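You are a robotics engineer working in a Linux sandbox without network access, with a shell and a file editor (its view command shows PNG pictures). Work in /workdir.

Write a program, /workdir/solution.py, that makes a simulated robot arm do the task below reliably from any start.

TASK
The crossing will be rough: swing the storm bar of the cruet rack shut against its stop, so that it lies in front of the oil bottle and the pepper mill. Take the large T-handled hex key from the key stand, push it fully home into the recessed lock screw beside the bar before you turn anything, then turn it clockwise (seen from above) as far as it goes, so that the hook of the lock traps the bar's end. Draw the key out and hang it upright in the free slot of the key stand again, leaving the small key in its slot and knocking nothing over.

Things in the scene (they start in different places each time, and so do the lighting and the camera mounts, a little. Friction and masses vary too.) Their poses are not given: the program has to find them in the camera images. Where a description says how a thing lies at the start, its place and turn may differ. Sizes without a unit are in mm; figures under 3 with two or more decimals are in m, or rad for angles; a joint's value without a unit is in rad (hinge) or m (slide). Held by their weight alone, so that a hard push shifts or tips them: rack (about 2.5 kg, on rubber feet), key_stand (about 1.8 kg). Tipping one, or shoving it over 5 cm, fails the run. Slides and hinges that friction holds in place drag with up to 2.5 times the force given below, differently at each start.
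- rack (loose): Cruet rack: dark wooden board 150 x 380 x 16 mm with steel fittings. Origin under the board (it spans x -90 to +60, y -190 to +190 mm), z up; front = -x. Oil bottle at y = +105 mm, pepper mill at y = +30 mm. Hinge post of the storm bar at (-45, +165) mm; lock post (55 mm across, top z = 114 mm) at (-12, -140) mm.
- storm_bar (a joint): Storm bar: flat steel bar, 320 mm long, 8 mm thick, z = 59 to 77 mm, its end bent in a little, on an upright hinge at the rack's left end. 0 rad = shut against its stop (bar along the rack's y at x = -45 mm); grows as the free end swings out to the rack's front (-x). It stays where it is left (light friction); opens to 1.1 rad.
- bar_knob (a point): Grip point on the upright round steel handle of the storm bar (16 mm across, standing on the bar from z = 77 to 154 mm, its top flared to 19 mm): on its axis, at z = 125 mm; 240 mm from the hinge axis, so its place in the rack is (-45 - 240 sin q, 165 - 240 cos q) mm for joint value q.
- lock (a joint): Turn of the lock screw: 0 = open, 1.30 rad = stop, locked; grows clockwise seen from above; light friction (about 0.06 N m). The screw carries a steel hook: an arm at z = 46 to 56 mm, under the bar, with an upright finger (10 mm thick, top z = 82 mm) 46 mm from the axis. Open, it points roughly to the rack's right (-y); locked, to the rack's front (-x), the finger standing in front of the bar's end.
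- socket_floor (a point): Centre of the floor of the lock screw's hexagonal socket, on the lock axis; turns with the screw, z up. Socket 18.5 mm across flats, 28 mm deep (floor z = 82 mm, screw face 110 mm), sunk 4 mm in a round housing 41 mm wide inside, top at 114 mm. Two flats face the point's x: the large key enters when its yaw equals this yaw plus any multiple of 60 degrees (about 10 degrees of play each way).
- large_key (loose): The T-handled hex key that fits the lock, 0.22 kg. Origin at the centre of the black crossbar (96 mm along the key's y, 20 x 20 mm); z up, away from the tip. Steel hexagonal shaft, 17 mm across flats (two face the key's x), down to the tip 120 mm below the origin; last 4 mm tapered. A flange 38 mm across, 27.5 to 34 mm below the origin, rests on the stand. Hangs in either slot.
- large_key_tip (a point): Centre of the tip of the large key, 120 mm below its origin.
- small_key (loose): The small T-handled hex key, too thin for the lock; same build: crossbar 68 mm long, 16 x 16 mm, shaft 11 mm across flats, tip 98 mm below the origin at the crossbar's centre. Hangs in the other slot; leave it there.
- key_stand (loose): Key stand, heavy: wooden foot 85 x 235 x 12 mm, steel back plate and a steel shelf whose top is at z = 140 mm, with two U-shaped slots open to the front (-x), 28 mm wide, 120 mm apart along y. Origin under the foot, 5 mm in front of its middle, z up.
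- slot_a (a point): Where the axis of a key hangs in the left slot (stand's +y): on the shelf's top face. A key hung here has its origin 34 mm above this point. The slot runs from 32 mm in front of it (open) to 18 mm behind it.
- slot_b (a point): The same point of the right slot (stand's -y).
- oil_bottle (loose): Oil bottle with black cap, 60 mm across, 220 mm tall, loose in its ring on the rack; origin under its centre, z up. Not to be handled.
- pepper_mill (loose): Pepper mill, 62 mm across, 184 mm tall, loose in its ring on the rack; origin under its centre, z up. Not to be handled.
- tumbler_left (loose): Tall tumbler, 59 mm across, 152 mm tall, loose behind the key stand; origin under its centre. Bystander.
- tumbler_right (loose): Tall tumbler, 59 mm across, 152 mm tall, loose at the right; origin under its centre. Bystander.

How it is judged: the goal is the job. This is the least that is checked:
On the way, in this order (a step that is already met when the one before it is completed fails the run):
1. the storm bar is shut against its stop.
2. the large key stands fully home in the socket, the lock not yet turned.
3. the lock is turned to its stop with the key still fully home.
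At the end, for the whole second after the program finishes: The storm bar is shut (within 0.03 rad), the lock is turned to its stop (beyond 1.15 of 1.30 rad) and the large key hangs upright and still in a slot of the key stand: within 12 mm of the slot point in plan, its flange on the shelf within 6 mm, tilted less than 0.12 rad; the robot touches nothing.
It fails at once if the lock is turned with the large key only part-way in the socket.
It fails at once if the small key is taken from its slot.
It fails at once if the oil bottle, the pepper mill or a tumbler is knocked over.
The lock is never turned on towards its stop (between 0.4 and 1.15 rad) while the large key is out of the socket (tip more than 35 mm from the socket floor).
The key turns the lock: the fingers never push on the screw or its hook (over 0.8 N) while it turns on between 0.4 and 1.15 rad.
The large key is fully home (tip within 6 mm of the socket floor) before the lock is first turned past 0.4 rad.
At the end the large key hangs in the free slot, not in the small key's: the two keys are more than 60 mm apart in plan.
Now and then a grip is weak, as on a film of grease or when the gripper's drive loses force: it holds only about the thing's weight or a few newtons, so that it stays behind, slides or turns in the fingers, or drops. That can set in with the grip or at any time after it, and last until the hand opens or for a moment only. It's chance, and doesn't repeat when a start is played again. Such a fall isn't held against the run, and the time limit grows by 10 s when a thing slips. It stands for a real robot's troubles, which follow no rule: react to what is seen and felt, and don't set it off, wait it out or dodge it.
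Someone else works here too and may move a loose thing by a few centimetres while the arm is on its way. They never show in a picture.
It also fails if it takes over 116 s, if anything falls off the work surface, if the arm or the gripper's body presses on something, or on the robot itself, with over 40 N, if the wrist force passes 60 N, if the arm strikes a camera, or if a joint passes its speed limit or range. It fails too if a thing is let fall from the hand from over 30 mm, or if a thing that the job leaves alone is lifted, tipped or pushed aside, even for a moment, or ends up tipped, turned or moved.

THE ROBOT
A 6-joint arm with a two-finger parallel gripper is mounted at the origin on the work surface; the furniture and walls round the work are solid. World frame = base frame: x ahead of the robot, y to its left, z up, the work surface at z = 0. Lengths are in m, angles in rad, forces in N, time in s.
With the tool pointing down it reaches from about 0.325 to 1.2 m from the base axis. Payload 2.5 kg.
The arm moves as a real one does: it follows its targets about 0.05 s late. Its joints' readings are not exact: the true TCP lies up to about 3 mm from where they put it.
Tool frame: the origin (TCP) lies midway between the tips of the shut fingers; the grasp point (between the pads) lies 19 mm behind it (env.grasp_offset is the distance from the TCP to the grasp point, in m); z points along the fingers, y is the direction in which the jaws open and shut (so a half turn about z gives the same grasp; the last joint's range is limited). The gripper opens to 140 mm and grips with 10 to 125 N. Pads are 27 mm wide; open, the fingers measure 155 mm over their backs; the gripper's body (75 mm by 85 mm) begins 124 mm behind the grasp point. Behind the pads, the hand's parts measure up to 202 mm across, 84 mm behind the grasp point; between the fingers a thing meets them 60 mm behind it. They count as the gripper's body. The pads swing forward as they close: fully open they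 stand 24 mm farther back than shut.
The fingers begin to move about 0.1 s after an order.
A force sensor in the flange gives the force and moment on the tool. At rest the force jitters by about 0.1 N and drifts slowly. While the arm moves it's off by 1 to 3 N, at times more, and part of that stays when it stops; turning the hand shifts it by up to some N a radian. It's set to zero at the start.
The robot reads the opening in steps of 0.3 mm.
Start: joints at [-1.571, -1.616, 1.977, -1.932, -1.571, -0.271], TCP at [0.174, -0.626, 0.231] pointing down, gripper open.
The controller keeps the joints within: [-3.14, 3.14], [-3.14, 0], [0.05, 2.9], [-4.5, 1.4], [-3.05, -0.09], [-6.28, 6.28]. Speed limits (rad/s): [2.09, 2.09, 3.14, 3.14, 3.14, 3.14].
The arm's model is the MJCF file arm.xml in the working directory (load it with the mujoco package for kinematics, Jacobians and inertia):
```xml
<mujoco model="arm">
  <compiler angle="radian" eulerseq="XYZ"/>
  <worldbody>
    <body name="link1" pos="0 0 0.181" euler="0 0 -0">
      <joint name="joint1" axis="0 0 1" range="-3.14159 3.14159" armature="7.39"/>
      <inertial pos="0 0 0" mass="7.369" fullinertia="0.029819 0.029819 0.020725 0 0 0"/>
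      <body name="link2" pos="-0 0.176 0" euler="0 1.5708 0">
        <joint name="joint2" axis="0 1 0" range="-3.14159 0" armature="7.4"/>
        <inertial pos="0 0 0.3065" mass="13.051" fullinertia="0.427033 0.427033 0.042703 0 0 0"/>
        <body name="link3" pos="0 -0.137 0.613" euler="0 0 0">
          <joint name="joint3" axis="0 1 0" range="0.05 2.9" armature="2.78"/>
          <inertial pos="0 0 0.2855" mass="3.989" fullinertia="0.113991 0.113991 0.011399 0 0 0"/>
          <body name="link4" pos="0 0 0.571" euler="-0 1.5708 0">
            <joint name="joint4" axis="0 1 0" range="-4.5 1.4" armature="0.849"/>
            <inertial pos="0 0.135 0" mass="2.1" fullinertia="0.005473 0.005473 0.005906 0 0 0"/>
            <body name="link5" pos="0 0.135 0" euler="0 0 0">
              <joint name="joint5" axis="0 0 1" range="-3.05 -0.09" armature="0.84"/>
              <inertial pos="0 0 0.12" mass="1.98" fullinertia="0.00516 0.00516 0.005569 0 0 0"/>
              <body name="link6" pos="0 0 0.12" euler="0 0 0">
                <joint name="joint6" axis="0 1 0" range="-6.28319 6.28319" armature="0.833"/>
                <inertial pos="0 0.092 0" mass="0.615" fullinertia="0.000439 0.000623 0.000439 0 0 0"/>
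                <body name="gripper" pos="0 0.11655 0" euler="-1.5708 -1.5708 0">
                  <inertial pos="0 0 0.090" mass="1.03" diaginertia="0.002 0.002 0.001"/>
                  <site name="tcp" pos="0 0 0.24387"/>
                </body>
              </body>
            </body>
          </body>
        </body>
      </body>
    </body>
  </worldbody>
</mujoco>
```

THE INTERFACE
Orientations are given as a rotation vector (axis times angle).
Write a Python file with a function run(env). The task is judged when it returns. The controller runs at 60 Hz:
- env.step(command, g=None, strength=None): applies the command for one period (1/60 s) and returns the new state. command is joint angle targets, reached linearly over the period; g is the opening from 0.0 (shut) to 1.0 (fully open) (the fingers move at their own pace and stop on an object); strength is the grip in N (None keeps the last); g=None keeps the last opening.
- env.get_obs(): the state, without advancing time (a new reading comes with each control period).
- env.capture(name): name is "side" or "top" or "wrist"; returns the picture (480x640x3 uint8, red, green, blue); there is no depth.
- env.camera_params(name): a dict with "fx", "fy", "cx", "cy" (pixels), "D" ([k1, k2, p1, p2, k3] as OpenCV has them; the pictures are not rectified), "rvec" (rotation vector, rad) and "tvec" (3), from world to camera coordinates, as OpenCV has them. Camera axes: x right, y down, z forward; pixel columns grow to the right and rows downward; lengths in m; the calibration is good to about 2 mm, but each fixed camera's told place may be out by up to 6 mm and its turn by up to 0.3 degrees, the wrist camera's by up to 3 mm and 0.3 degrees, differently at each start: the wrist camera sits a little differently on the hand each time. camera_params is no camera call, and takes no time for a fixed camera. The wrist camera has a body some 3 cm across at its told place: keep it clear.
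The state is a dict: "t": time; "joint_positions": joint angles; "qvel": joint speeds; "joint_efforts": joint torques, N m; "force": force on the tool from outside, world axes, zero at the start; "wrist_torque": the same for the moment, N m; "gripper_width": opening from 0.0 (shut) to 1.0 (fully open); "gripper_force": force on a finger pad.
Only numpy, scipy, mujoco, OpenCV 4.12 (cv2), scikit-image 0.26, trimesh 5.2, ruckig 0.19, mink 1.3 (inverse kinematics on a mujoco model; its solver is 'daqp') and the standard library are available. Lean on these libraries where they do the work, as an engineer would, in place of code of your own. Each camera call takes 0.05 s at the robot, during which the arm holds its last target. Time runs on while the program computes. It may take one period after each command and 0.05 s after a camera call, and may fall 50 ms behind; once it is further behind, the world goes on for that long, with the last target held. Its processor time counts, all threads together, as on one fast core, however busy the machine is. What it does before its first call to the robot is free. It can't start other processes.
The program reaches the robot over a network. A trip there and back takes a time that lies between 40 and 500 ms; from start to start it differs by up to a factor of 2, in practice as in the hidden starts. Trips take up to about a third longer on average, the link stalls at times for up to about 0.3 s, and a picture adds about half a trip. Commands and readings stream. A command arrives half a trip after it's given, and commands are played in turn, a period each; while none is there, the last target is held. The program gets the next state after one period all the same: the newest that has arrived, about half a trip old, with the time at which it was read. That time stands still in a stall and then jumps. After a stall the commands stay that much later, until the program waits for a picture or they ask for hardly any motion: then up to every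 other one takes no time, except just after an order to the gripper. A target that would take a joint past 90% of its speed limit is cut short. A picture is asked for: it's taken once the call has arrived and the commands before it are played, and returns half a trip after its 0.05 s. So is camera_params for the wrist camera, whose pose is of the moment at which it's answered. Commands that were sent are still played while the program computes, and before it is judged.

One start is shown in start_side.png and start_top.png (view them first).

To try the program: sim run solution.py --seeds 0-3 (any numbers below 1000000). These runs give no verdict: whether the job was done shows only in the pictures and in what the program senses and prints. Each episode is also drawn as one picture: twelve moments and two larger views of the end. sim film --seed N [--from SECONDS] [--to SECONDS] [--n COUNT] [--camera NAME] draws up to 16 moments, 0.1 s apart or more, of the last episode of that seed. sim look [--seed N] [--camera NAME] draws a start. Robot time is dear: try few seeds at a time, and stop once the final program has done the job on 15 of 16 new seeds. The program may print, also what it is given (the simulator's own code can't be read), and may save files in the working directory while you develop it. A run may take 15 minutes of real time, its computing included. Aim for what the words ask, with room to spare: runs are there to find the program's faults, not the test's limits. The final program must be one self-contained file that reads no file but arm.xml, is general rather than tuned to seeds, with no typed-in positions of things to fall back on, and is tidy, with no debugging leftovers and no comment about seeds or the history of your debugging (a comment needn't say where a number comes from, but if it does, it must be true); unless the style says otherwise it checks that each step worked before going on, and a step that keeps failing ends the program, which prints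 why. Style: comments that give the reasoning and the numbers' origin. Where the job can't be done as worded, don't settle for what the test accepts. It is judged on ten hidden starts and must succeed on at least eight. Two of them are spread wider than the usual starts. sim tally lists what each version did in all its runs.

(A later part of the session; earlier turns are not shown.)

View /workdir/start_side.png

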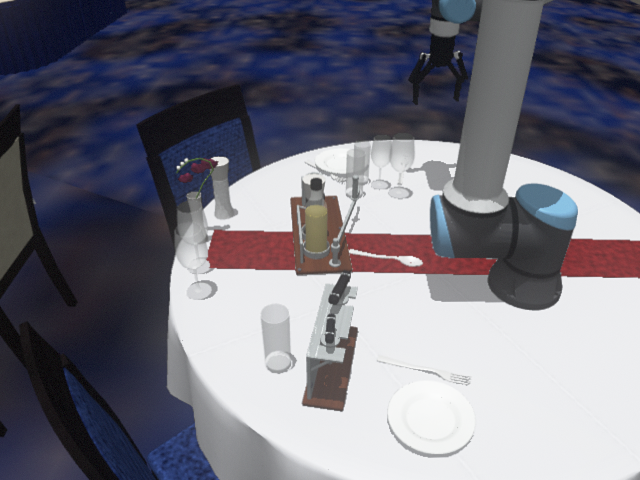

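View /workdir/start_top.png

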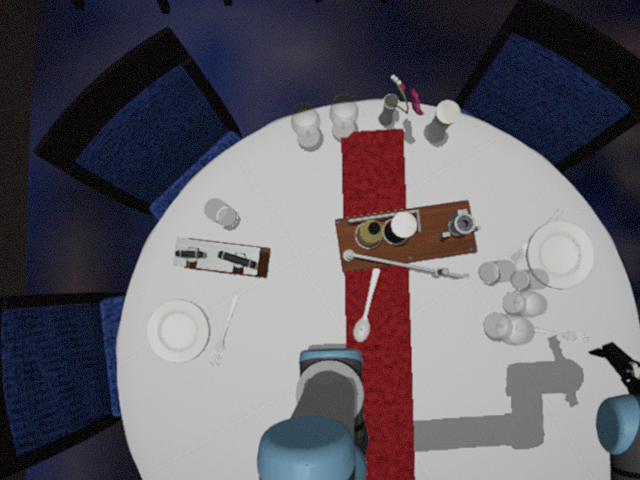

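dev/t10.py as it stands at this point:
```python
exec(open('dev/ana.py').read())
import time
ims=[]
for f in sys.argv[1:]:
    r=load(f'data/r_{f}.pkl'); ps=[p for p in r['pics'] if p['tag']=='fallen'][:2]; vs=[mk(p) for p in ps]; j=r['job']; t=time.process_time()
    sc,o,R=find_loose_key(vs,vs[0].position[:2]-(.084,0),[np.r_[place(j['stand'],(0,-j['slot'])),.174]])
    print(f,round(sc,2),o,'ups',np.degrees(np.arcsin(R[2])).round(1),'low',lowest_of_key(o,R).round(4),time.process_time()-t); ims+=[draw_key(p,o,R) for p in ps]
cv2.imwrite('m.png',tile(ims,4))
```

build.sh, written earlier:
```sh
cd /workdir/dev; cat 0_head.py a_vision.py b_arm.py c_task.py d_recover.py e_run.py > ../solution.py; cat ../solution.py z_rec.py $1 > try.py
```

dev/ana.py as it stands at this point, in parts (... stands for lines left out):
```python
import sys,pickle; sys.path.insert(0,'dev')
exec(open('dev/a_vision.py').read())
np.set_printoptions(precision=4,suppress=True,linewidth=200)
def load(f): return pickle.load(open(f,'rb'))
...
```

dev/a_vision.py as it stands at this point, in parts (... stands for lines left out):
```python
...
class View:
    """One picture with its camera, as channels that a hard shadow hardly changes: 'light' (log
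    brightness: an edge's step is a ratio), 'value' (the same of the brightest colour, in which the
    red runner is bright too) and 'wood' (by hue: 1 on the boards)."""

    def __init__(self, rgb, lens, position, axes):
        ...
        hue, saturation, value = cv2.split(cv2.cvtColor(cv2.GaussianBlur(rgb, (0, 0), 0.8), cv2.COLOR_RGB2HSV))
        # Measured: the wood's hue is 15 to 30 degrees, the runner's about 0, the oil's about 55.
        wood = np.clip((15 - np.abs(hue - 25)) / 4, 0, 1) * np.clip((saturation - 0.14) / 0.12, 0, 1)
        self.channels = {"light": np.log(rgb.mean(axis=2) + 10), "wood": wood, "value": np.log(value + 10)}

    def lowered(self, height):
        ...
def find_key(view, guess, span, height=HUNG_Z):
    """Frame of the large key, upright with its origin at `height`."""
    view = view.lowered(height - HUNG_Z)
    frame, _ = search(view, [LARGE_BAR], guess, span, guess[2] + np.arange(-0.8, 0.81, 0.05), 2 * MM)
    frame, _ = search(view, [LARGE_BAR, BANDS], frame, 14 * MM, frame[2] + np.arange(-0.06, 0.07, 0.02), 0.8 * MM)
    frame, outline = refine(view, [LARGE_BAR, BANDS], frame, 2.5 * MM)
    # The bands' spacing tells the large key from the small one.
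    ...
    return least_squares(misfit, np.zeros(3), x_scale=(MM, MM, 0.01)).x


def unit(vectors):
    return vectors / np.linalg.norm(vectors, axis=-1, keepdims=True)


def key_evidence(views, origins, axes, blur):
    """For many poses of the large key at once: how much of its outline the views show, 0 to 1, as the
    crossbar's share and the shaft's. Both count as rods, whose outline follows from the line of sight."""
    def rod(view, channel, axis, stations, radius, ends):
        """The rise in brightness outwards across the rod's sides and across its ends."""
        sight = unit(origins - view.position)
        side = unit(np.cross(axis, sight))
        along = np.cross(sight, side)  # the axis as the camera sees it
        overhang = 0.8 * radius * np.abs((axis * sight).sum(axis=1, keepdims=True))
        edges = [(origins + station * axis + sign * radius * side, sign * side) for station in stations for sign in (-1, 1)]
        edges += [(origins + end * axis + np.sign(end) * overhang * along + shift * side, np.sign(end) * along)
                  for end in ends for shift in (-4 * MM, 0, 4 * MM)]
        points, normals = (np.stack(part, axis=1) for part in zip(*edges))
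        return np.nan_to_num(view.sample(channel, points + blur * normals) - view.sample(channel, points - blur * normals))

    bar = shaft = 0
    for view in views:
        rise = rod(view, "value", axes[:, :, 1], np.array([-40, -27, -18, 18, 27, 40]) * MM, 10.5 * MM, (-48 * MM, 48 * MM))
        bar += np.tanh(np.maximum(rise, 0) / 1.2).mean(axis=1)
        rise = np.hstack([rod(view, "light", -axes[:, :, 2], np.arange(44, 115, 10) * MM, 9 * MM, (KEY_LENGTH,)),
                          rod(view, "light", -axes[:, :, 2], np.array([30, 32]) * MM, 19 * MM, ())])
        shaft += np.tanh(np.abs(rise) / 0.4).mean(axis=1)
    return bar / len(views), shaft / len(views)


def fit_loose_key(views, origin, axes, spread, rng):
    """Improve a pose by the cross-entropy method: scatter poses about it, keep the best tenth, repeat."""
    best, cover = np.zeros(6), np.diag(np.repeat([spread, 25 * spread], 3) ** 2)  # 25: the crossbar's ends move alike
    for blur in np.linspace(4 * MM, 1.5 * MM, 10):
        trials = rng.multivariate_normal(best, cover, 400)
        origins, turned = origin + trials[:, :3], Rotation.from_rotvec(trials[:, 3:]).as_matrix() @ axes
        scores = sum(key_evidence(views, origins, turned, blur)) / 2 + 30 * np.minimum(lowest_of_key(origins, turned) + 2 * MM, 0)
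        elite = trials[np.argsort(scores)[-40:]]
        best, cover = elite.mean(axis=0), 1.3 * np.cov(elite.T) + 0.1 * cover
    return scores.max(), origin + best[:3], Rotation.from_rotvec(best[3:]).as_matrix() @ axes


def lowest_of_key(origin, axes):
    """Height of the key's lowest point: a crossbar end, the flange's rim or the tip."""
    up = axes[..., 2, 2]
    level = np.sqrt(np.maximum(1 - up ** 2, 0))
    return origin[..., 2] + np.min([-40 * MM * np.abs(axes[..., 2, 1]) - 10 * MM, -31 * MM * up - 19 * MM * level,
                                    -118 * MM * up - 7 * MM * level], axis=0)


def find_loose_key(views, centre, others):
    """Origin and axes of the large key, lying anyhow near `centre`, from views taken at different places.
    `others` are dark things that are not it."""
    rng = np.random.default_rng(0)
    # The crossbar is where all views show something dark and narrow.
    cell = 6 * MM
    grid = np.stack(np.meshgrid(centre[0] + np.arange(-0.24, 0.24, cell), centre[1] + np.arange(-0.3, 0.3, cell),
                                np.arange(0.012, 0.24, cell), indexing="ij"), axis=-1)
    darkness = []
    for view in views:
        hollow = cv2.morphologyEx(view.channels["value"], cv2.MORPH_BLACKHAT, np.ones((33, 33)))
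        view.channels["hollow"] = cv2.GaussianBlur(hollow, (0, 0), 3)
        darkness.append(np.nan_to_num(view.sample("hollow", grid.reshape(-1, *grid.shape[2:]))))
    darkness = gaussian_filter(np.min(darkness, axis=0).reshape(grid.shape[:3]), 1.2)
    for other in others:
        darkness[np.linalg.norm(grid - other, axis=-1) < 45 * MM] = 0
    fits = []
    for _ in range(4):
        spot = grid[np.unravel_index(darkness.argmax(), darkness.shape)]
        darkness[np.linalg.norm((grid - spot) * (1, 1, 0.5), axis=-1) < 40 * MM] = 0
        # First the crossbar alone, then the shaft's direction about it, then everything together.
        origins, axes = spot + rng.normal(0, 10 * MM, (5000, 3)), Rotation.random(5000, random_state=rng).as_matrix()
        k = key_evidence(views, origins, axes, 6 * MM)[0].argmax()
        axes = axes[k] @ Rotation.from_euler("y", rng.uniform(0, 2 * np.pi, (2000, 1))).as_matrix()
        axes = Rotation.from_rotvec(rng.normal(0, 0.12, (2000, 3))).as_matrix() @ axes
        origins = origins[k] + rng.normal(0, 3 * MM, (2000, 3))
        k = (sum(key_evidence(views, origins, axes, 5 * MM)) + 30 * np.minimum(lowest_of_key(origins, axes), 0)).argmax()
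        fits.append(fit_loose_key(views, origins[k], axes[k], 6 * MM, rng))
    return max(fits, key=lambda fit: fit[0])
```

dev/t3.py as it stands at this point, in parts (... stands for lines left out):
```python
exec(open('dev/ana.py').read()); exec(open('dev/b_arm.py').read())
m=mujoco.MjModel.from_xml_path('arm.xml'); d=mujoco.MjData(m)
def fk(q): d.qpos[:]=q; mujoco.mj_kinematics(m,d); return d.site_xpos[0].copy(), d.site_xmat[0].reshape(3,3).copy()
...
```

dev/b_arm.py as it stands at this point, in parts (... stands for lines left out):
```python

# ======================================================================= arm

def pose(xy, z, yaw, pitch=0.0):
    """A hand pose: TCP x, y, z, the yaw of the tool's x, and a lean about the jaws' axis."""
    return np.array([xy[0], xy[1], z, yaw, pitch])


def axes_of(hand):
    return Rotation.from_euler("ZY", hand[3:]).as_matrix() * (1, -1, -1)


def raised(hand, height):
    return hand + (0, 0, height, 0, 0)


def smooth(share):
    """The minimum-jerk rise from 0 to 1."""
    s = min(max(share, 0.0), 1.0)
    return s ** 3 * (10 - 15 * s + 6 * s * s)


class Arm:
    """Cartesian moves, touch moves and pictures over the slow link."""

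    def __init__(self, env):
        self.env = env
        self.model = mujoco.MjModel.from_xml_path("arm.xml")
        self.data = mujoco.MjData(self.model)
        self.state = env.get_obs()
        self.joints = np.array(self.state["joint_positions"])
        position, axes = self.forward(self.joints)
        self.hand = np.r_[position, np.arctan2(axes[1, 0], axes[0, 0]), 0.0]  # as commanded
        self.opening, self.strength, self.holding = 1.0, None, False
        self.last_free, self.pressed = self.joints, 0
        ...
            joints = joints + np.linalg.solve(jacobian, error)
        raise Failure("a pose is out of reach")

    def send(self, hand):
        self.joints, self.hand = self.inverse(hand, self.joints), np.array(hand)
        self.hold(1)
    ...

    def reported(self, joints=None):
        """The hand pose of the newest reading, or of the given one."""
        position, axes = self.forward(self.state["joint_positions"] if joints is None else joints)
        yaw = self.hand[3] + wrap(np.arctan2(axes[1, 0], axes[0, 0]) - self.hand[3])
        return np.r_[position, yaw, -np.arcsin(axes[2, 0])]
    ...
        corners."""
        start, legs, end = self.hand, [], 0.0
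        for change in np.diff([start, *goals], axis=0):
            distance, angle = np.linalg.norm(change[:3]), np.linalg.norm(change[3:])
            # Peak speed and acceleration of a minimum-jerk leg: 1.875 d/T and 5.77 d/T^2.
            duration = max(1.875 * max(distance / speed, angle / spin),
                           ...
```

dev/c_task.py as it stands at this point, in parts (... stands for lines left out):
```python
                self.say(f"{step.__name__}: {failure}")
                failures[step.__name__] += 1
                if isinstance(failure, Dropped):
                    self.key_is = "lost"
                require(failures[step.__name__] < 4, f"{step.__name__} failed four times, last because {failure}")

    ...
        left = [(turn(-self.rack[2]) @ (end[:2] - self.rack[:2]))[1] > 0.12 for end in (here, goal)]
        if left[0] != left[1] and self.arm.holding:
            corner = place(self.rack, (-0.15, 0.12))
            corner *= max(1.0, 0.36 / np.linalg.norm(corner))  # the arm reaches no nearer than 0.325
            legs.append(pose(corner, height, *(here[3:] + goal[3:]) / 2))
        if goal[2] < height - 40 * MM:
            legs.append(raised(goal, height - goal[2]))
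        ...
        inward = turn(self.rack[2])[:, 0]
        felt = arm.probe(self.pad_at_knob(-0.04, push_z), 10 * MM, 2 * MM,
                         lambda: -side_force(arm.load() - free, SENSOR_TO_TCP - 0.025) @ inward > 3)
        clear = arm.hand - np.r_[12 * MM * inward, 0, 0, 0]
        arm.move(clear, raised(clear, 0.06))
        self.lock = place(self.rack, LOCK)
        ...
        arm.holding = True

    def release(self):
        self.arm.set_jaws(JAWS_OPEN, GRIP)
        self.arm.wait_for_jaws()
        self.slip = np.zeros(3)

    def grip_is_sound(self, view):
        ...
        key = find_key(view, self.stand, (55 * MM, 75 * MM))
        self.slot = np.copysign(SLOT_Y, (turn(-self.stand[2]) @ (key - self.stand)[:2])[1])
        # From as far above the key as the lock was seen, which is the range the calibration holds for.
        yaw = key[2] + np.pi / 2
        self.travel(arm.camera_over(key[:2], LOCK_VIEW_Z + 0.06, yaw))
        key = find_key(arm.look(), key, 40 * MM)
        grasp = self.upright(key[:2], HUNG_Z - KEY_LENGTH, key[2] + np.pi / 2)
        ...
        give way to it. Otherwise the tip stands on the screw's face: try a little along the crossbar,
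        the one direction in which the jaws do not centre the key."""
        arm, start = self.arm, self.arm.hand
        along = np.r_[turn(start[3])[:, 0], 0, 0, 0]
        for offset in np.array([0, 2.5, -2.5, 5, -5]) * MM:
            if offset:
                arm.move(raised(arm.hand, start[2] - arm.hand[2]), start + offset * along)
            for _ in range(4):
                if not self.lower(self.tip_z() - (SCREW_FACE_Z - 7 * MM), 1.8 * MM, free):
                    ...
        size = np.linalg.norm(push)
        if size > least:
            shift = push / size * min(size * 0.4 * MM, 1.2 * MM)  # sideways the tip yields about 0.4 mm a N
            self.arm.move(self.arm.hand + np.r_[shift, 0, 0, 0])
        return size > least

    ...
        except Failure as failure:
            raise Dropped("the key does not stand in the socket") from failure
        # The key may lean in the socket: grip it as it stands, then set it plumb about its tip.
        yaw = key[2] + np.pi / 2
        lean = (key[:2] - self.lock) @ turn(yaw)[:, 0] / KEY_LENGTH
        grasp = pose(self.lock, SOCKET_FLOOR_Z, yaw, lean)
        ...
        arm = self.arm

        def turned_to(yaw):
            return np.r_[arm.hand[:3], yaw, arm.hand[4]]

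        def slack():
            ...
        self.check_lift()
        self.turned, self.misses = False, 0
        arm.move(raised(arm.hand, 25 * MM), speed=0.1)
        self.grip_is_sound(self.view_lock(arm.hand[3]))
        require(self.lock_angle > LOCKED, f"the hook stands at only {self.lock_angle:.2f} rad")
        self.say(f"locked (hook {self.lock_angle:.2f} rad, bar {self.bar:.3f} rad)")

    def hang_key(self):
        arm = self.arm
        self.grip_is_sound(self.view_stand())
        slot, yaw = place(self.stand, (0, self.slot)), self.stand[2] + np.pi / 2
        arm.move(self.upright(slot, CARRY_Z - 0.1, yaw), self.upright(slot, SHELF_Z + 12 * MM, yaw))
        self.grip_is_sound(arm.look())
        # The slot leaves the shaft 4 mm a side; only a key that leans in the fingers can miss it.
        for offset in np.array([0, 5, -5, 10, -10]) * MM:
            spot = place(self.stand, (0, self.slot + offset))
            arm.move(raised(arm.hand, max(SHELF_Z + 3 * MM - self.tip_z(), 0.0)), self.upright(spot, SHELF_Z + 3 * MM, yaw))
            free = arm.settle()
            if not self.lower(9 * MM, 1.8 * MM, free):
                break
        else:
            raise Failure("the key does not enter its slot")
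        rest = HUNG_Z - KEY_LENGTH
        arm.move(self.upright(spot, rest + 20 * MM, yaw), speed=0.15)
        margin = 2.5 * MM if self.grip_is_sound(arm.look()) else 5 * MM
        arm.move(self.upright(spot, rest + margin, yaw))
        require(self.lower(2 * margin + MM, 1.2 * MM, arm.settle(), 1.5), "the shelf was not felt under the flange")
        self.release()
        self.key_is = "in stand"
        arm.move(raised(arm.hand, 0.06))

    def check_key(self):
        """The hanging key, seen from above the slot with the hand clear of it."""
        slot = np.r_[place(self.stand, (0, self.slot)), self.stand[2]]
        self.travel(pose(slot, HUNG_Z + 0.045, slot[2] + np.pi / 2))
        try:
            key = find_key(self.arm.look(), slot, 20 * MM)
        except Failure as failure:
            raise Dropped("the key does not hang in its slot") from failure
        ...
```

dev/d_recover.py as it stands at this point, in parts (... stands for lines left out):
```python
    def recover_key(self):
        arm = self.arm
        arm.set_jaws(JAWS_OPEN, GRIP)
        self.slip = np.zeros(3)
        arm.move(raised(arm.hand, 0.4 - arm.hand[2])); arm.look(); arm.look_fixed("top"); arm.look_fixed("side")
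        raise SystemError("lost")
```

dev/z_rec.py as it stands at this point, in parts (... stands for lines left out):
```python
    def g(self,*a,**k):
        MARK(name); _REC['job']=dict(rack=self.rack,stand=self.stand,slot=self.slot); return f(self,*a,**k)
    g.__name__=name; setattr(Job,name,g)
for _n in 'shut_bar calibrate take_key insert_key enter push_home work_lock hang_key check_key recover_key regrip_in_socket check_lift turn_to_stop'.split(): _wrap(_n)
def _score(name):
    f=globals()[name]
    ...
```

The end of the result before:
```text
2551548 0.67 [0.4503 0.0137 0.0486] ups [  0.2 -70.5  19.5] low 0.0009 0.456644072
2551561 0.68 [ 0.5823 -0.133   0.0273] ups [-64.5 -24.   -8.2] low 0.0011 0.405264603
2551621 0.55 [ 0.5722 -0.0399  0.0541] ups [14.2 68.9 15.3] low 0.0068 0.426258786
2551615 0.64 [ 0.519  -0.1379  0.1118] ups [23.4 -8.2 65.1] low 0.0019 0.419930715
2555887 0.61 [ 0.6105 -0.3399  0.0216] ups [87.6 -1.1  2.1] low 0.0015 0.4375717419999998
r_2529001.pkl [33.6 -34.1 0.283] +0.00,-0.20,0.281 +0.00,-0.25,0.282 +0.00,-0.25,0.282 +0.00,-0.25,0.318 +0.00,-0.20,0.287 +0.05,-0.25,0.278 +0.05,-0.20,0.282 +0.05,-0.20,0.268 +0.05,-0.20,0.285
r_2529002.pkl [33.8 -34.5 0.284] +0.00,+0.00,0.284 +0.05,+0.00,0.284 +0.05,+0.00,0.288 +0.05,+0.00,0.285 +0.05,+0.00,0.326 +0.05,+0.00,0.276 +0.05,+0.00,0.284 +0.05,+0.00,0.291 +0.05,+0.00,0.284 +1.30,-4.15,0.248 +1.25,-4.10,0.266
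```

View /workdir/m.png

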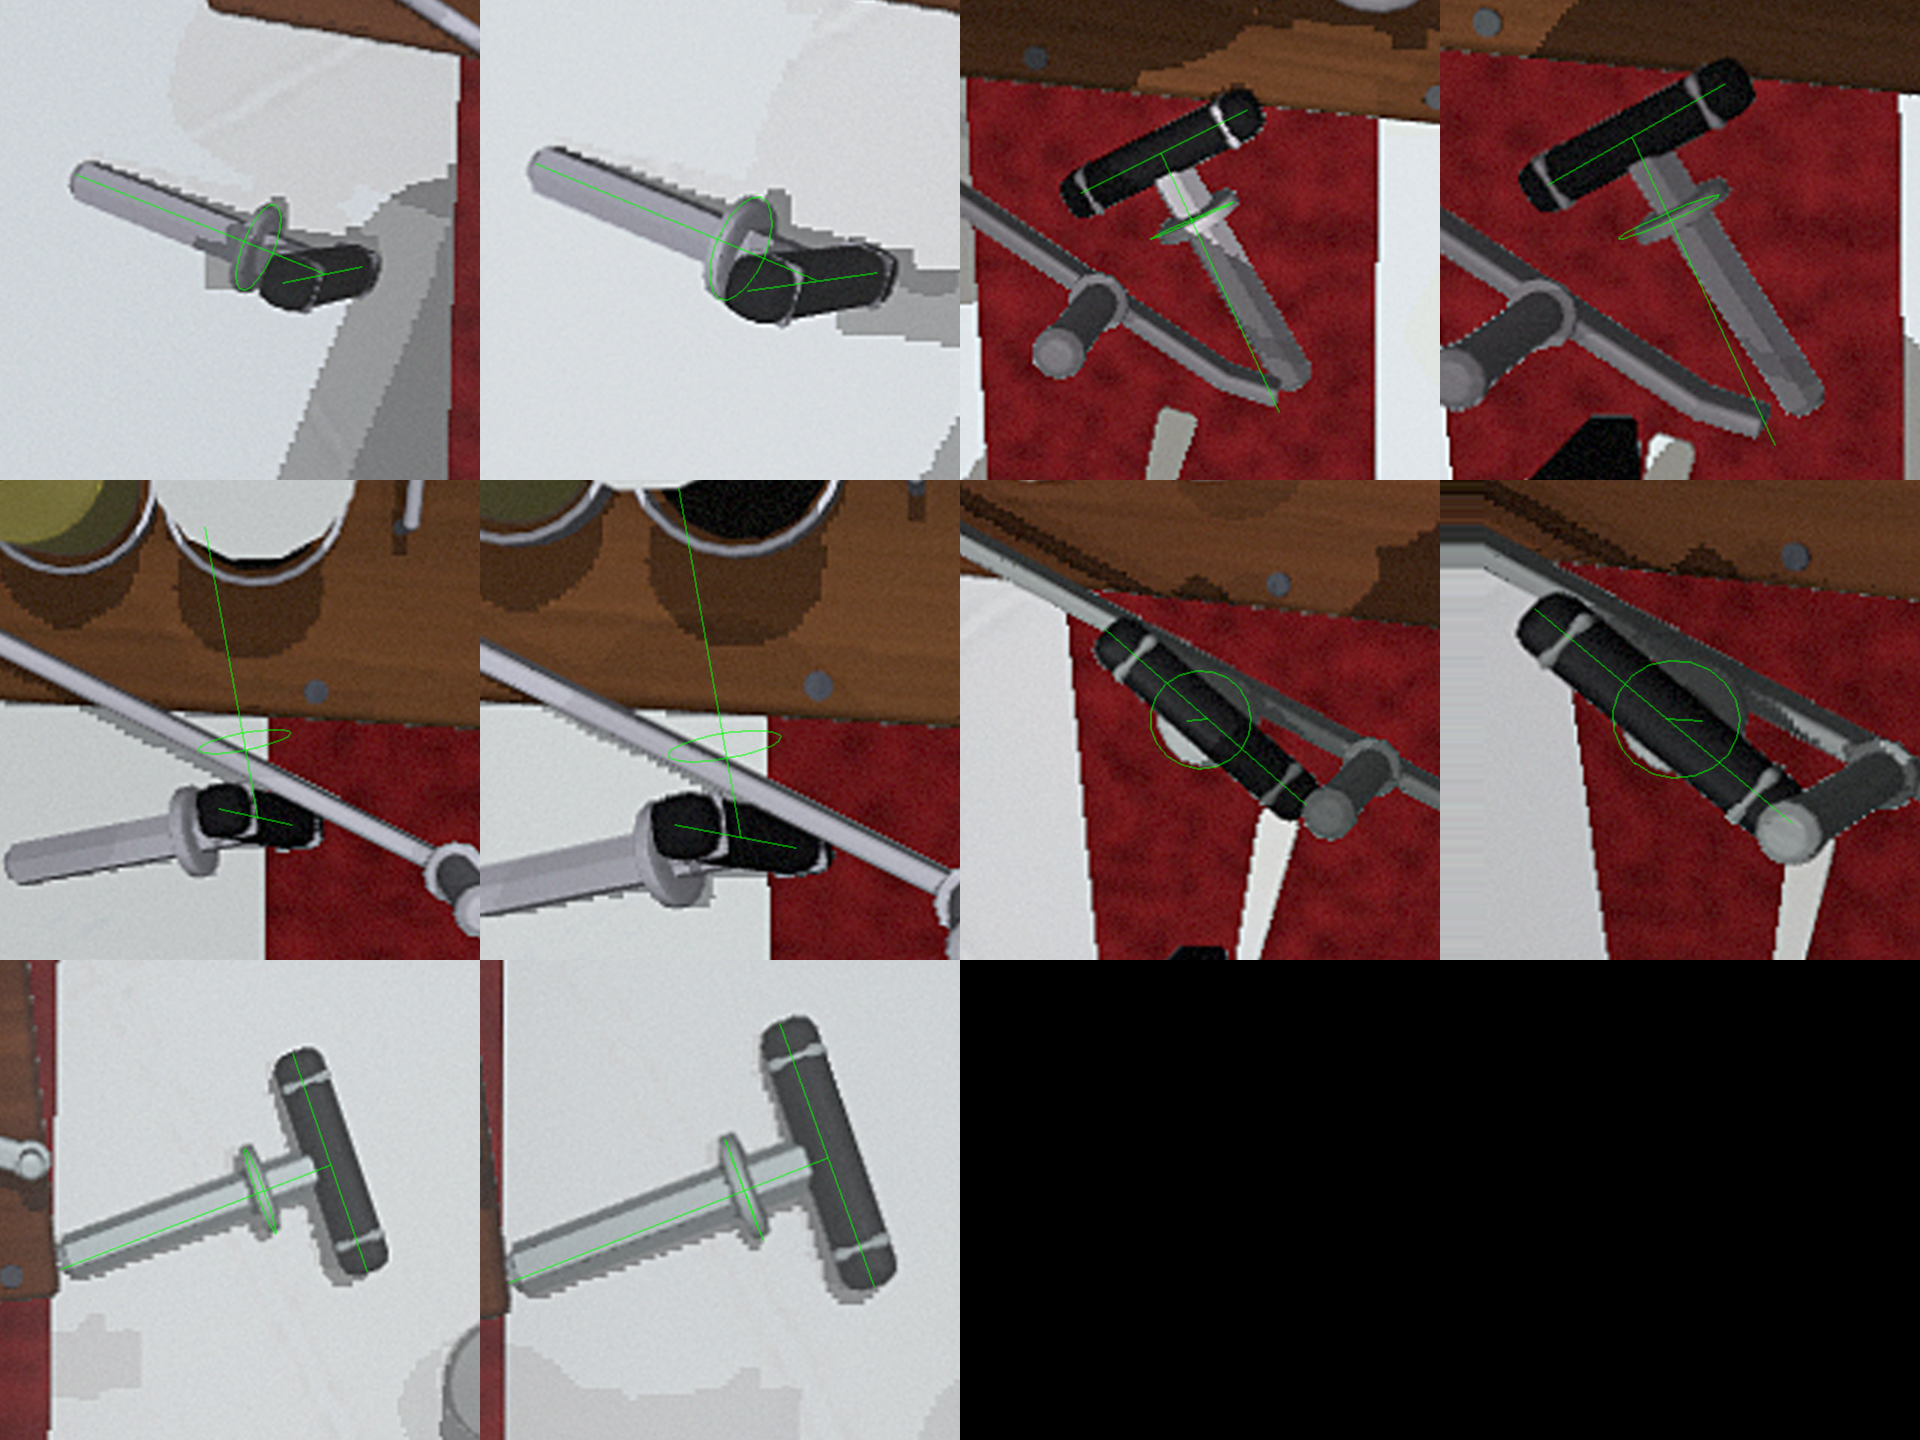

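```bash
cd /workdir; python - <<'E'
s=open('dev/a_vision.py').read()
a=s.index("def unit(")
s=s[:a]+'''def unit(vectors):
    return vectors / np.linalg.norm(vectors, axis=-1, keepdims=True)


def rod_outline(view, origins, axis, stations, radius, ends):
    """For many rods at once: points on their outline as the view sees it, and the outward normals."""
    sight = unit(origins - view.position)
    side = unit(np.cross(axis, sight))
    along = np.cross(sight, side)  # the axis as the camera sees it
    overhang = 0.8 * radius * np.abs((axis * sight).sum(axis=1, keepdims=True))  # an end face seen aslant
    edges = [(origins + station * axis + sign * radius * side, sign * side) for station in stations for sign in (-1, 1)]
    edges += [(origins + end * axis + np.sign(end) * overhang * along + shift * side, np.sign(end) * along)
              for end in ends for shift in (-4 * MM, 0, 4 * MM)]
    return [np.stack(part, axis=1) for part in zip(*edges)]


def inside_and_outside(view, channel, outline, blur):
    points, normals = outline
    return view.sample(channel, points - blur * normals), view.sample(channel, points + blur * normals)


def crossbar_evidence(views, origins, axes, blur):
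    """For many poses of the large key: how well the views show a dark crossbar there, 0 to 1."""
    total = 0
    for view in views:
        outline = rod_outline(view, origins, axes[:, :, 1], np.array([-40, -27, -18, 18, 27, 40]) * MM, 10.5 * MM,
                              (-48 * MM, 48 * MM))
        inside, outside = inside_and_outside(view, "value", outline, blur)
        total += np.tanh(np.fmax(outside - inside, 0) / 1.2).mean(axis=1)
    return total / len(views)


def key_evidence(views, origins, axes, blur):
    """The same for the whole key. Its steel is grey, and differs from what is behind it in brightness or
    in colour. Poses that sink into the table are marked down."""
    total = 0
    for view in views:
        shaft = rod_outline(view, origins, -axes[:, :, 2], np.arange(44, 115, 10) * MM, 9 * MM, (KEY_LENGTH,))
        flange = rod_outline(view, origins, -axes[:, :, 2], np.array([30, 32]) * MM, 19 * MM, ())
        outline = [np.hstack(part) for part in zip(shaft, flange)]
        grey, grey_outside = inside_and_outside(view, "grey", outline, blur)
        inside, outside = inside_and_outside(view, "light", outline, blur)
        total += np.nan_to_num(grey * np.tanh(np.abs(outside - inside) / 0.4 + 1.5 * (1 - grey_outside))).mean(axis=1)
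    sunk = np.minimum(lowest_of_key(origins, axes) + 2 * MM, 0)
    return (total / len(views) + crossbar_evidence(views, origins, axes, blur)) / 2 + 30 * sunk


def lowest_of_key(origin, axes):
    """Height of the key's lowest point: a crossbar end, the flange's rim or the tip."""
    up = axes[..., 2, 2]
    level = np.sqrt(np.maximum(1 - up ** 2, 0))
    return origin[..., 2] + np.min([-42 * MM * np.abs(axes[..., 2, 1]) - 10 * MM, -31 * MM * up - 19 * MM * level,
                                    -118 * MM * up - 7 * MM * level], axis=0)


def fit_loose_key(evidence, views, origin, axes, spread, rng):
    """Improve a pose by the cross-entropy method: scatter poses about it, keep the best tenth, repeat."""
    best, scatter = np.zeros(6), np.diag(np.repeat([spread, spread / (40 * MM)], 3) ** 2)
    for blur in np.linspace(4 * MM, 1.5 * MM, 10):
        trials = rng.multivariate_normal(best, scatter, 300)
        scores = evidence(views, origin + trials[:, :3], Rotation.from_rotvec(trials[:, 3:]).as_matrix() @ axes, blur)
        elite = trials[np.argsort(scores)[-30:]]
        best, scatter = elite.mean(axis=0), 1.3 * np.cov(elite.T) + 0.1 * scatter
    return scores.max(), origin + best[:3], Rotation.from_rotvec(best[3:]).as_matrix() @ axes


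def find_loose_key(views, centre, others):
    """Score, origin and axes of the large key, lying anyhow near `centre`, from views taken at different
    places. `others` are the places of dark things that are not it."""
    rng = np.random.default_rng(0)
    # The crossbar is where all views show something dark and narrow.
    cell = 6 * MM
    grid = np.stack(np.meshgrid(centre[0] + np.arange(-0.22, 0.22, cell), centre[1] + np.arange(-0.28, 0.28, cell),
                                np.arange(0.012, 0.24, cell), indexing="ij"), axis=-1)
    darkness = []
    for view in views:
        hollow = cv2.morphologyEx(view.channels["value"], cv2.MORPH_BLACKHAT, np.ones((33, 33)))
        view.channels["hollow"] = cv2.GaussianBlur(hollow, (0, 0), 3)
        darkness.append(np.nan_to_num(view.sample("hollow", grid.reshape(-1, *grid.shape[2:]))))
    darkness = gaussian_filter(np.min(darkness, axis=0).reshape(grid.shape[:3]), 1.2)
    for other in others:
        darkness[np.linalg.norm(grid - other, axis=-1) < 45 * MM] = 0
    crossbars = []
    for _ in range(4):
        spot = grid[np.unravel_index(darkness.argmax(), darkness.shape)]
        darkness[np.linalg.norm((grid - spot) * (1, 1, 0.5), axis=-1) < 40 * MM] = 0
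        origins, axes = spot + rng.normal(0, 10 * MM, (5000, 3)), Rotation.random(5000, random_state=rng).as_matrix()
        k = crossbar_evidence(views, origins, axes, 6 * MM).argmax()
        crossbars.append(fit_loose_key(crossbar_evidence, views, origins[k], axes[k], 7 * MM, rng))
    # For the two best crossbars, start the shaft in the likeliest direction of each third of a turn.
    fits = []
    for _, origin, axes in sorted(crossbars, key=lambda fit: -fit[0])[:2]:
        for third in range(3):
            turned = axes @ Rotation.from_euler("y", (third + rng.random((500, 1))) * 2 * np.pi / 3).as_matrix()
            turned = Rotation.from_rotvec(rng.normal(0, 0.06, (500, 3))).as_matrix() @ turned
            k = key_evidence(views, np.tile(origin, (500, 1)), turned, 5 * MM).argmax()
            fits.append(fit_loose_key(key_evidence, views, origin, turned[k], 3 * MM, rng))
    return max(fits, key=lambda fit: fit[0])

'''
s=s.replace('''        self.channels = {"light": np.log(rgb.mean(axis=2) + 10), "wood": wood, "value": np.log(value + 10)}''','''        self.channels = {"light": np.log(rgb.mean(axis=2) + 10), "value": np.log(value + 10), "wood": wood,
                         "grey": np.clip((0.4 - saturation) / 0.2, 0, 1)}''').replace('''red runner is bright too) and 'wood' (by hue: 1 on the boards)."""''','''red runner is bright too), 'wood' (by hue: 1 on the boards) and 'grey' (1 where there is no colour)."""''')
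open('dev/a_vision.py','w').write(s)

s=open('dev/b_arm.py').read()
a=s.index("def pose("); b=s.index("def smooth")
s=s[:a]+'''def pose(xy, z, yaw, pitch=0.0):
    """A hand pose: TCP x, y, z, then yaw, pitch and roll from pointing down with the tool's x ahead."""
    return np.array([xy[0], xy[1], z, yaw, pitch, 0.0])


def axes_of(hand):
    return Rotation.from_euler("ZYX", hand[3:]).as_matrix() * (1, -1, -1)


def pose_from(position, axes, near_yaw):
    yaw, pitch, roll = Rotation.from_matrix(axes * (1, -1, -1)).as_euler("ZYX")
    return np.r_[position, near_yaw + wrap(yaw - near_yaw), pitch, roll]


def shifted(hand, shift):
    """The pose moved by (x, y) or (x, y, z)."""
    return hand + np.pad(shift, (0, 6 - len(shift)))


def raised(hand, height):
    return shifted(hand, (0.0, 0.0, height))


'''+s[b:]
s=s.replace("np.r_[position, np.arctan2(axes[1, 0], axes[0, 0]), 0.0]  # as commanded","pose_from(position, axes, 0.0)  # as commanded")
a=s.index("        position, axes = self.forward(self.state[\"joint_positions\"] if"); b=s.index("    def load(")
s=s[:a]+'''        return pose_from(*self.forward(self.state["joint_positions"] if joints is None else joints), self.hand[3])

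'''+s[b:]
s=s.replace("np.linalg.norm(change[:3]), np.linalg.norm(change[3:])","np.linalg.norm(change[:3]), np.linalg.norm(change[3:] * (1, 2.2, 2.2))")
s=s.replace("            distance, angle =","            # Leaning the hand swings the whole wrist about the TCP, so it counts for more than yaw.\n            distance, angle =")
s=s.replace('''    def send(self''','''    def can_reach(self, hand):
        """Whether the straight way there keeps the joints in range and the wrist clear of the upper arm."""
        joints = self.joints
        try:
            for share in np.linspace(0.1, 1, 10):
                joints = self.inverse(self.hand + (hand - self.hand) * share, joints)
        except Failure:
            return False
        return np.linalg.norm(self.data.body("link6").xpos[:2]) > NEAREST_REACH

    def send(self''')
s=s.replace("def pose(","NEAREST_REACH = 0.325  # of the wrist from the base axis\n\n\ndef pose(",1)
open('dev/b_arm.py','w').write(s)

s=open('dev/c_task.py').read()
s=s.replace("legs.append(pose(corner, height, *(here[3:] + goal[3:]) / 2))","legs.append(np.r_[corner, height, (here + goal)[3:] / 2])")
s=s.replace("corner *= max(1.0, 0.36 / np.linalg.norm(corner))  # the arm reaches no nearer than 0.325","corner *= max(1.0, (NEAREST_REACH + 0.035) / np.linalg.norm(corner))")
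s=s.replace("arm.hand - np.r_[12 * MM * inward, 0, 0, 0]","shifted(arm.hand, -12 * MM * inward)")
s=s.replace('''        along = np.r_[turn(start[3])[:, 0], 0, 0, 0]
''','').replace("start + offset * along)","shifted(start, offset * turn(start[3])[:, 0]))")
s=s.replace("self.arm.hand + np.r_[shift, 0, 0, 0]","shifted(self.arm.hand, shift)").replace("np.r_[arm.hand[:3], yaw, arm.hand[4]]","np.r_[arm.hand[:3], yaw, arm.hand[4:]]")
s=s.replace("self.view_lock(arm.hand[3]))","self.view_lock(self.rack[2] + 0.3))")
s=s.replace("        arm = self.arm\n        self.slip = slip_of(","        arm = self.arm\n        if self.seated is None:  # picked up after a fall: held any old way, and out of the camera's sight\n            return False\n        self.slip = slip_of(")
a=s.index("    def hang_key"); b=s.index("    def check_key")
s=s[:a]+'''    def hang_key(self):
        arm = self.arm
        sound = self.grip_is_sound(self.view_stand())
        slot, yaw = place(self.stand, (0, self.slot)), self.stand[2] + np.pi / 2
        if self.seated is None:
            # The hand leans far over: let it lean to the back, so that what is unsure lies along the slot.
            yaw = self.stand[2] + (0 if self.slip[2] > 0 else np.pi)
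        arm.move(self.upright(slot, CARRY_Z - 0.1, yaw), self.upright(slot, SHELF_Z + (12 if sound else 20) * MM, yaw))
        sound = self.grip_is_sound(arm.look())
        margin = 2.5 * MM if sound else 7 * MM  # how well the tip's height is known
        # The slot leaves the shaft 4 mm a side; only a key that has slipped can miss it.
        for offset in np.array([0, 5, -5, 10, -10]) * MM:
            spot = place(self.stand, (0, self.slot + offset))
            arm.move(raised(arm.hand, max(SHELF_Z + margin - self.tip_z(), 0.0)), self.upright(spot, SHELF_Z + margin, yaw))
            free = arm.settle()
            if not self.lower(2 * margin + 4 * MM, 1.8 * MM, free):
                break
        else:
            raise Failure("the key does not enter its slot")
        if not sound:
            self.give_way(free, 0.8)
        arm.move(raised(arm.hand, HUNG_Z - KEY_LENGTH + 20 * MM - self.tip_z()), speed=0.15)
        margin = 2.5 * MM if self.grip_is_sound(arm.look()) else 7 * MM
        arm.move(raised(arm.hand, HUNG_Z - KEY_LENGTH + margin - self.tip_z()))
        require(self.lower(2 * margin + 2 * MM, 1.4 * MM, arm.settle(), 1.5), "the shelf was not felt under the flange")
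        self.release()
        self.key_is = "in stand"
        arm.move(shifted(arm.hand, -0.06 * axes_of(arm.hand)[:, 2]))

'''+s[b:]
s=s.replace('''        self.arm.set_jaws(JAWS_OPEN, GRIP)
        self.arm.wait_for_jaws()''','''        self.arm.set_jaws(max(JAWS_OPEN, self.arm.width() + 18 * MM), GRIP)
        self.arm.wait_for_jaws()''')
s=s.replace('''        yaw = key[2] + np.pi / 2
        self.travel(''','''        yaw = key[2] + np.pi / 2
        self.travel(''')
s=s.replace('''        self.travel(pose(slot, HUNG_Z + 0.045, slot[2] + np.pi / 2))
''','''        self.arm.set_jaws(JAWS_OPEN, GRIP)
        self.travel(pose(slot, HUNG_Z + 0.045, slot[2] + np.pi / 2))
''')
s=s.replace('''                    self.key_is = "lost"''','''                    self.key_is, self.lost_at = "lost", self.arm.reported()[:2]''')
open('dev/c_task.py','w').write(s)
s=open('dev/a_vision.py').read()
s=s.replace("guess[2] + np.arange(-0.8, 0.81, 0.05), 2 * MM)\n    frame, _ = search(view, [LARGE_BAR, B","guess[2] + np.arange(-1.55, 1.56, 0.05), 2 * MM)\n    frame, _ = search(view, [LARGE_BAR, B")
open('dev/a_vision.py','w').write(s)
E
cat > dev/d_recover.py <<'E'
    # ------------------------------------------------------------------- after a fall

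    def recover_key(self):
        """Find the key. If it fell back into its slot or the socket, go on from there; otherwise pick it
        up as it lies. The next step then hangs it in the stand, where it can be gripped properly."""
        arm = self.arm
        arm.set_jaws(140 * MM, GRIP)  # wide open, the fingers hide least
        self.slip, self.turned = np.zeros(3), False
        yaw, views = wrap(arm.hand[3], np.pi / 2) * 0, []
        for side in (0.07, -0.07):
            over = self.lost_at + (0.08, side)
            self.travel(arm.camera_over(over, 0.40, yaw))
            views.append(arm.look())
        dark_things = [np.r_[place(self.stand, (0, -self.slot)), HUNG_Z], np.r_[place(self.rack, (0, 0.105)), 0.22]]
        score, origin, axes = find_loose_key(views, self.lost_at, dark_things)
        self.travel(arm.camera_over(origin[:2] + (0.06, 0), max(0.3, origin[2] + 0.15), yaw))
        views.append(arm.look())
        score, origin, axes = find_loose_key(views, origin, dark_things)
        print('  loose', round(score, 2), origin.round(4), np.degrees(np.arcsin(axes[2])).round(1), round(lowest_of_key(origin, axes), 4))  #DBG
        require(score > 0.45, "the fallen key cannot be found")
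        for name, xy, height in (("in stand", place(self.stand, (0, self.slot)), HUNG_Z),
                                 ("in socket", self.lock, SOCKET_FLOOR_Z + KEY_LENGTH)):
            if np.linalg.norm(origin[:2] - xy) < 25 * MM and abs(origin[2] - height) < 10 * MM:
                self.key_is = name
                return
        self.pick_up(origin, axes)

    def pick_up(self, origin, axes):
        arm = self.arm
        # The jaws close along whichever of the key's x and y lies level: across the crossbar or on its ends.
        column, width = (0, 20 * MM) if abs(axes[2, 0]) < abs(axes[2, 1]) else (1, 96 * MM)
        opening = width + 26 * MM
        choices = [(self.clearance(grasp, opening), grasp, slip) for grasp, slip in grasps(origin, axes, column, width, arm.hand[3])
                   if arm.can_reach(raised(grasp, 0.2)) and arm.can_reach(grasp)]
        require(choices, "the fallen key is out of reach")
        # With room to spare, prefer the grasp that leaves the hand least leaning at the stand.
        room, grasp, slip = max(choices, key=lambda c: min(c[0], 25 * MM) - 0.01 * abs(c[2][2]))
        print('  grasp', grasp.round(3), slip.round(3), room, width)  #DBG
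        require(room > 0, "there is no room for the hand round the fallen key")
        arm.set_jaws(opening, GRIP)
        approach = axes_of(grasp)[:, 2]
        before = shifted(grasp, -0.06 * approach)
        arm.move(raised(before, CARRY_Z - before[2]), before)
        arm.move(shifted(grasp, -6 * MM * approach), speed=0.1)
        free = arm.settle()
        if arm.probe(grasp, 15 * MM, 2 * MM, lambda: np.linalg.norm((arm.load() - free)[:3]) > 4):
            arm.move(raised(arm.hand, 1.5 * MM))
        arm.set_jaws(0.0, 1.5 * GRIP)  # held aslant, the key's weight tries to turn it
        arm.wait_for_jaws()
        if abs(arm.width() - width) > 5 * MM:
            missed = arm.width()
            self.release()
            arm.move(before)
            raise Failure(f"the jaws closed to {missed / MM:.0f} mm on the fallen key")
        arm.holding, self.key_is, self.seated, self.slip, self.misses = True, "in hand", None, slip, 2
        arm.move(raised(arm.hand, 0.04), speed=0.1)
        arm.move(raised(arm.hand, CARRY_Z - arm.hand[2]))
        self.say("fallen key picked up")

    def clearance(self, grasp, opening):
        """Least distance between the hand, as balls, and the rack and stand, as upright cylinders."""
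        pad = opening / 2
        balls = np.array([(0, side * y, z, radius) for side in (-1, 1) for y, z, radius in (
            (pad + 3 * MM, -0.022, 0.012), (pad + 10 * MM, -0.06, 0.018), (min(pad + 0.03, 0.08), -0.105, 0.022),
            (0, -0.17, 0.05), (0, -0.24, 0.05), (0, -0.34, 0.07))] + [(*self.arm.mount, 0.03)])
        on_rack = [(0, 105, 36, 236), (0, 30, 36, 200), (-12, -140, 36, 114), (-58, -140, 8, 82), (-45, -75, 11, 154),
                   (-45, 165, 14, 120)] + [(-45, y, 8, 77) for y in range(-150, 165, 15)]
        on_stand = [(3, y, 38, 140) for y in range(-80, 81, 20)] + [(0, -self.slot / MM, 36, 182)]
        posts = np.array([(*place(frame, np.array(post[:2]) * MM), post[2] * MM, post[3] * MM)
                          for frame, things in ((self.rack, on_rack), (self.stand, on_stand)) for post in things])
        centres = (grasp[:3] + balls[:, :3] @ axes_of(grasp).T)[:, None]
        beside = np.linalg.norm(centres[..., :2] - posts[:, :2], axis=-1) - posts[:, 2]
        return (np.maximum(beside, centres[..., 2] - posts[:, 3]) - balls[:, 3:]).min()


def grasps(origin, axes, column, width, near_yaw):
    """Grasps on a fallen key's crossbar, each with the `slip` that says how the key then sits in the hand.
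    The hand leans partly towards the shaft here; the rest of the way it leans at the stand, where it has
    room for 1.25 rad above the tumbler with the camera on top, and 0.9 rad with the camera underneath."""
    shaft = -axes[:, 2]
    floor = max(lowest_of_key(origin, axes), 0.0)
    # The pads swing back as they open: a 100 mm link, fitted to the stated 24 mm at 140 mm.
    setback = 0.1 * (1 - np.sqrt(1 - (width / 0.2 - 0.055) ** 2))
    for jaw in (axes[:, column], -axes[:, column]):
        down = unit(jaw * jaw[2] - (0, 0, 1))
        tilt = np.arctan2(np.cross(down, shaft) @ jaw, down @ shaft)
        for share in (0.2, 0.3, 0.4, 0.5):
            lean = tilt * (1 - share)
            if not -1.25 < lean < 0.9:
                continue
            approach = Rotation.from_rotvec(jaw * tilt * share).apply(down)
            tool = np.c_[np.cross(jaw, approach), jaw, approach]
            # Reach past the crossbar as usual, unless the pads' corners would come within 3 mm of the floor.
            corner = 13.5 * MM * abs(tool[2, 0]) + (width / 2 + 8 * MM) * abs(jaw[2])
            depth = min(GRIP_DEPTH, (origin[2] - floor - corner - 3 * MM) / -approach[2])
            if depth > 0:
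                yield pose_from(origin + (depth + setback) * approach, tool, near_yaw), np.array([0, GRIP_DEPTH - depth - setback, lean])

E
sed -i 's/yaw, views = wrap(arm.hand\[3\], np.pi \/ 2) \* 0, \[\]/yaw, views = 0.0, []/' dev/d_recover.py
sed -i 's/recover_key regrip/recover_key pick_up regrip/' dev/z_rec.py
cat > dev/x_drop.py <<'E'

# development only: let the key fall once, a random time after it has left the stand or the socket
_rng=np.random.default_rng(); _leg=_rng.choice(LEGS) if 'LEGS' in globals() else _rng.choice(['insert_key','hang_key']); _n=[int(_rng.uniform(25,190))]; _send=Arm.send
print('inject',_leg,_n)
def _sneaky(self,h):
    if _tag[0]==_leg or _n[0]<=0:
        _n[0]-=1
        if _n[0]==0: self.opening=.17
        if _n[0]==-14 and self.opening==.17: self.opening=0
    _send(self,h)
Arm.send=_sneaky
E
OMP_NUM_THREADS=1 python dev/t10.py 2551548 2551561 2551621 2551615 2555887; sh dev/build.sh x_drop.py; sim run dev/try.py --seeds 10-13
```

```text
2551548 0.4 [ 0.5889 -0.0906  0.1437] ups [ -0.6 -76.1  13.9] low 0.0929 0.4664101370000001
2551561 0.69 [ 0.5804 -0.1299  0.0171] ups [-72.1 -17.5   3.8] low -0.0055 0.43845706399999984
2551621 0.69 [ 0.5705 -0.0424  0.0483] ups [-15.1  65.4  18.9] low 0.0001 0.4528954169999999
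2551615 0.65 [ 0.5186 -0.1358  0.1079] ups [-27.2  -7.3 -61.7] low 0.0926 0.4393851550000001
2555887 0.61 [ 0.6114 -0.3399  0.0221] ups [82.   7.5 -2.8] low 0.0047 0.43383159699999974
seed 10: ran (111.92 s, 4.35 s of it while the program computed)
  peaks (forces smoothed over 0.04 s; joint_speed as a share of its limit): {'wrist_N': 15.58, 'joint_speed': 0.72}
  printed:
    inject insert_key [58]
    data/r_2600015.pkl
     12.3 s  bar shut (0.002 rad)
     25.9 s  key taken
     27.6 s  insert_key: the key has left the fingers
      loose 0.69 [ 0.4849 -0.1023  0.0208] [ 74.2 -14.8   5.4] -0.001
     32.7 s  recover_key: the fallen key is out of reach
      loose 0.7 [ 0.4847 -0.1023  0.0205] [ 74.1 -15.    4.9] -0.0011
     38.4 s  recover_key: the fallen key is out of reach
      loose 0.7 [ 0.4847 -0.1023  0.0209] [ 74.6 -14.4   5.3] -0.0009
      grasp [ 0.488 -0.101  0.012 -1.884  0.285  0.262] [ 0.     0.009 -1.18 ] 0.005043132744255344 0.096
     52.4 s  fallen key picked up
     79.2 s  key taken
     89.6 s  key home (+1.0 mm)
     93.8 s  stop felt
     98.8 s  locked (hook 1.30 rad, bar -0.002 rad)
    110.5 s  key hung (0.4 mm from the slot's point)
seed 11: ran (49.38 s, 5.18 s of it while the program computed)
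  peaks (forces smoothed over 0.04 s; joint_speed as a share of its limit): {'wrist_N': 6.32, 'joint_speed': 0.79}
  printed:
    inject insert_key [60]
    data/r_2599970.pkl
     12.9 s  bar shut (-0.002 rad)
     25.8 s  key taken
     27.3 s  insert_key: the key has left the fingers
      loose 0.52 [ 0.5224 -0.0052  0.0256] [-68.1  20.5   7.4] 0.0009
     31.5 s  recover_key: the fallen key is out of reach
      loose 0.54 [ 0.5224 -0.0053  0.0243] [-67.3  21.3   7.6] -0.001
     36.8 s  recover_key: the fallen key is out of reach
      loose 0.51 [ 0.5225 -0.0054  0.0235] [ 69.1 -19.9   6.4] -0.0008
     42.1 s  recover_key: the fallen key is out of reach
      loose 0.51 [ 0.5227 -0.0052  0.0264] [ 68.  -20.7   7.2] 0.0016
     47.3 s  recover_key: the fallen key is out of reach
    Giving up: recover_key failed four times, last because the fallen key is out of reach
seed 12: ran (72.55 s, 5.37 s of it while the program computed)
  peaks (forces smoothed over 0.04 s; joint_speed as a share of its limit): {'wrist_N': 11.27, 'joint_speed': 0.7}
  printed:
    inject hang_key [104]
    data/r_2599995.pkl
     13.7 s  bar shut (0.002 rad)
     27.5 s  key taken
     37.6 s  key home (+1.1 mm)
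     41.6 s  stop felt
     46.4 s  locked (hook 1.30 rad, bar 0.002 rad)
     49.2 s  hang_key: the key's bands cannot be seen between the fingers
     49.3 s  hang_key: the key has left the fingers
      loose 0.36 [0.4548 0.2    0.2059] [ 15.2 -46.7  39.4] 0.1256
     54.6 s  recover_key: the fallen key cannot be found
      loose 0.39 [0.4556 0.2009 0.2024] [ 16.  -44.1  41.5] 0.1189
     59.8 s  recover_key: the fallen key cannot be found
      loose 0.38 [0.4559 0.1954 0.2079] [-14.1  55.2  31.1] 0.1409
     65.1 s  recover_key: the fallen key cannot be found
      loose 0.37 [0.4564 0.186  0.1538] [  2.6 -80.3   9.3] 0.1024
     70.4 s  recover_key: the fallen key cannot be found
    Giving up: recover_key failed four times, last because the fallen key cannot be found
seed 13: ran (46.83 s, 1.88 s of it while the program computed)
  peaks (forces smoothed over 0.04 s; joint_speed as a share of its limit): {'wrist_N': 4.2, 'joint_speed': 0.68}
  printed:
    inject insert_key [177]
    data/r_2599972.pkl
     14.3 s  bar shut (-0.002 rad)
     18.0 s  calibrate: the storm bar cannot be made out
     31.8 s  key taken
       sight [ 43.4  -13.85  18.  ] [ 32.7 -35.8  19.4]
     35.9 s  weak grip: key 43.3 mm down, leaning -0.07 rad, pads at 0 N
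     36.2 s  insert_key: the key has left the fingers
      loose 0.54 [ 0.6403 -0.2078  0.2028] [ 5.9 -3.7 83. ] 0.0848
     45.5 s  key home (+0.7 mm)
    , line 1203, in g
        MARK(name); _REC['job']=dict(rack=self.rack,stand=self.stand,slot=self.slot); return f(self,*a,**k)
                                                                                             ~^^^^^^^^^^^^^
      File "/workdir/dev/try.py", line 1007, in turn_to_stop
        arm.move(turned_to(max(arm.hand[3], self.stop_yaw + 0.3)), turned_to(self.stop_yaw + 0.12), spin=1.1)
                                            ^^^^^^^^^^^^^
    AttributeError: 'Job' object has no attribute 'stop_yaw'
seed 10 drawn, picture: /workdir/pics/film_24_10.png
seed 11 drawn, picture: /workdir/pics/film_24_11.png
seed 12 drawn, picture: /workdir/pics/film_24_12.png
seed 13 drawn, picture: /workdir/pics/film_24_13.png
4 run
```

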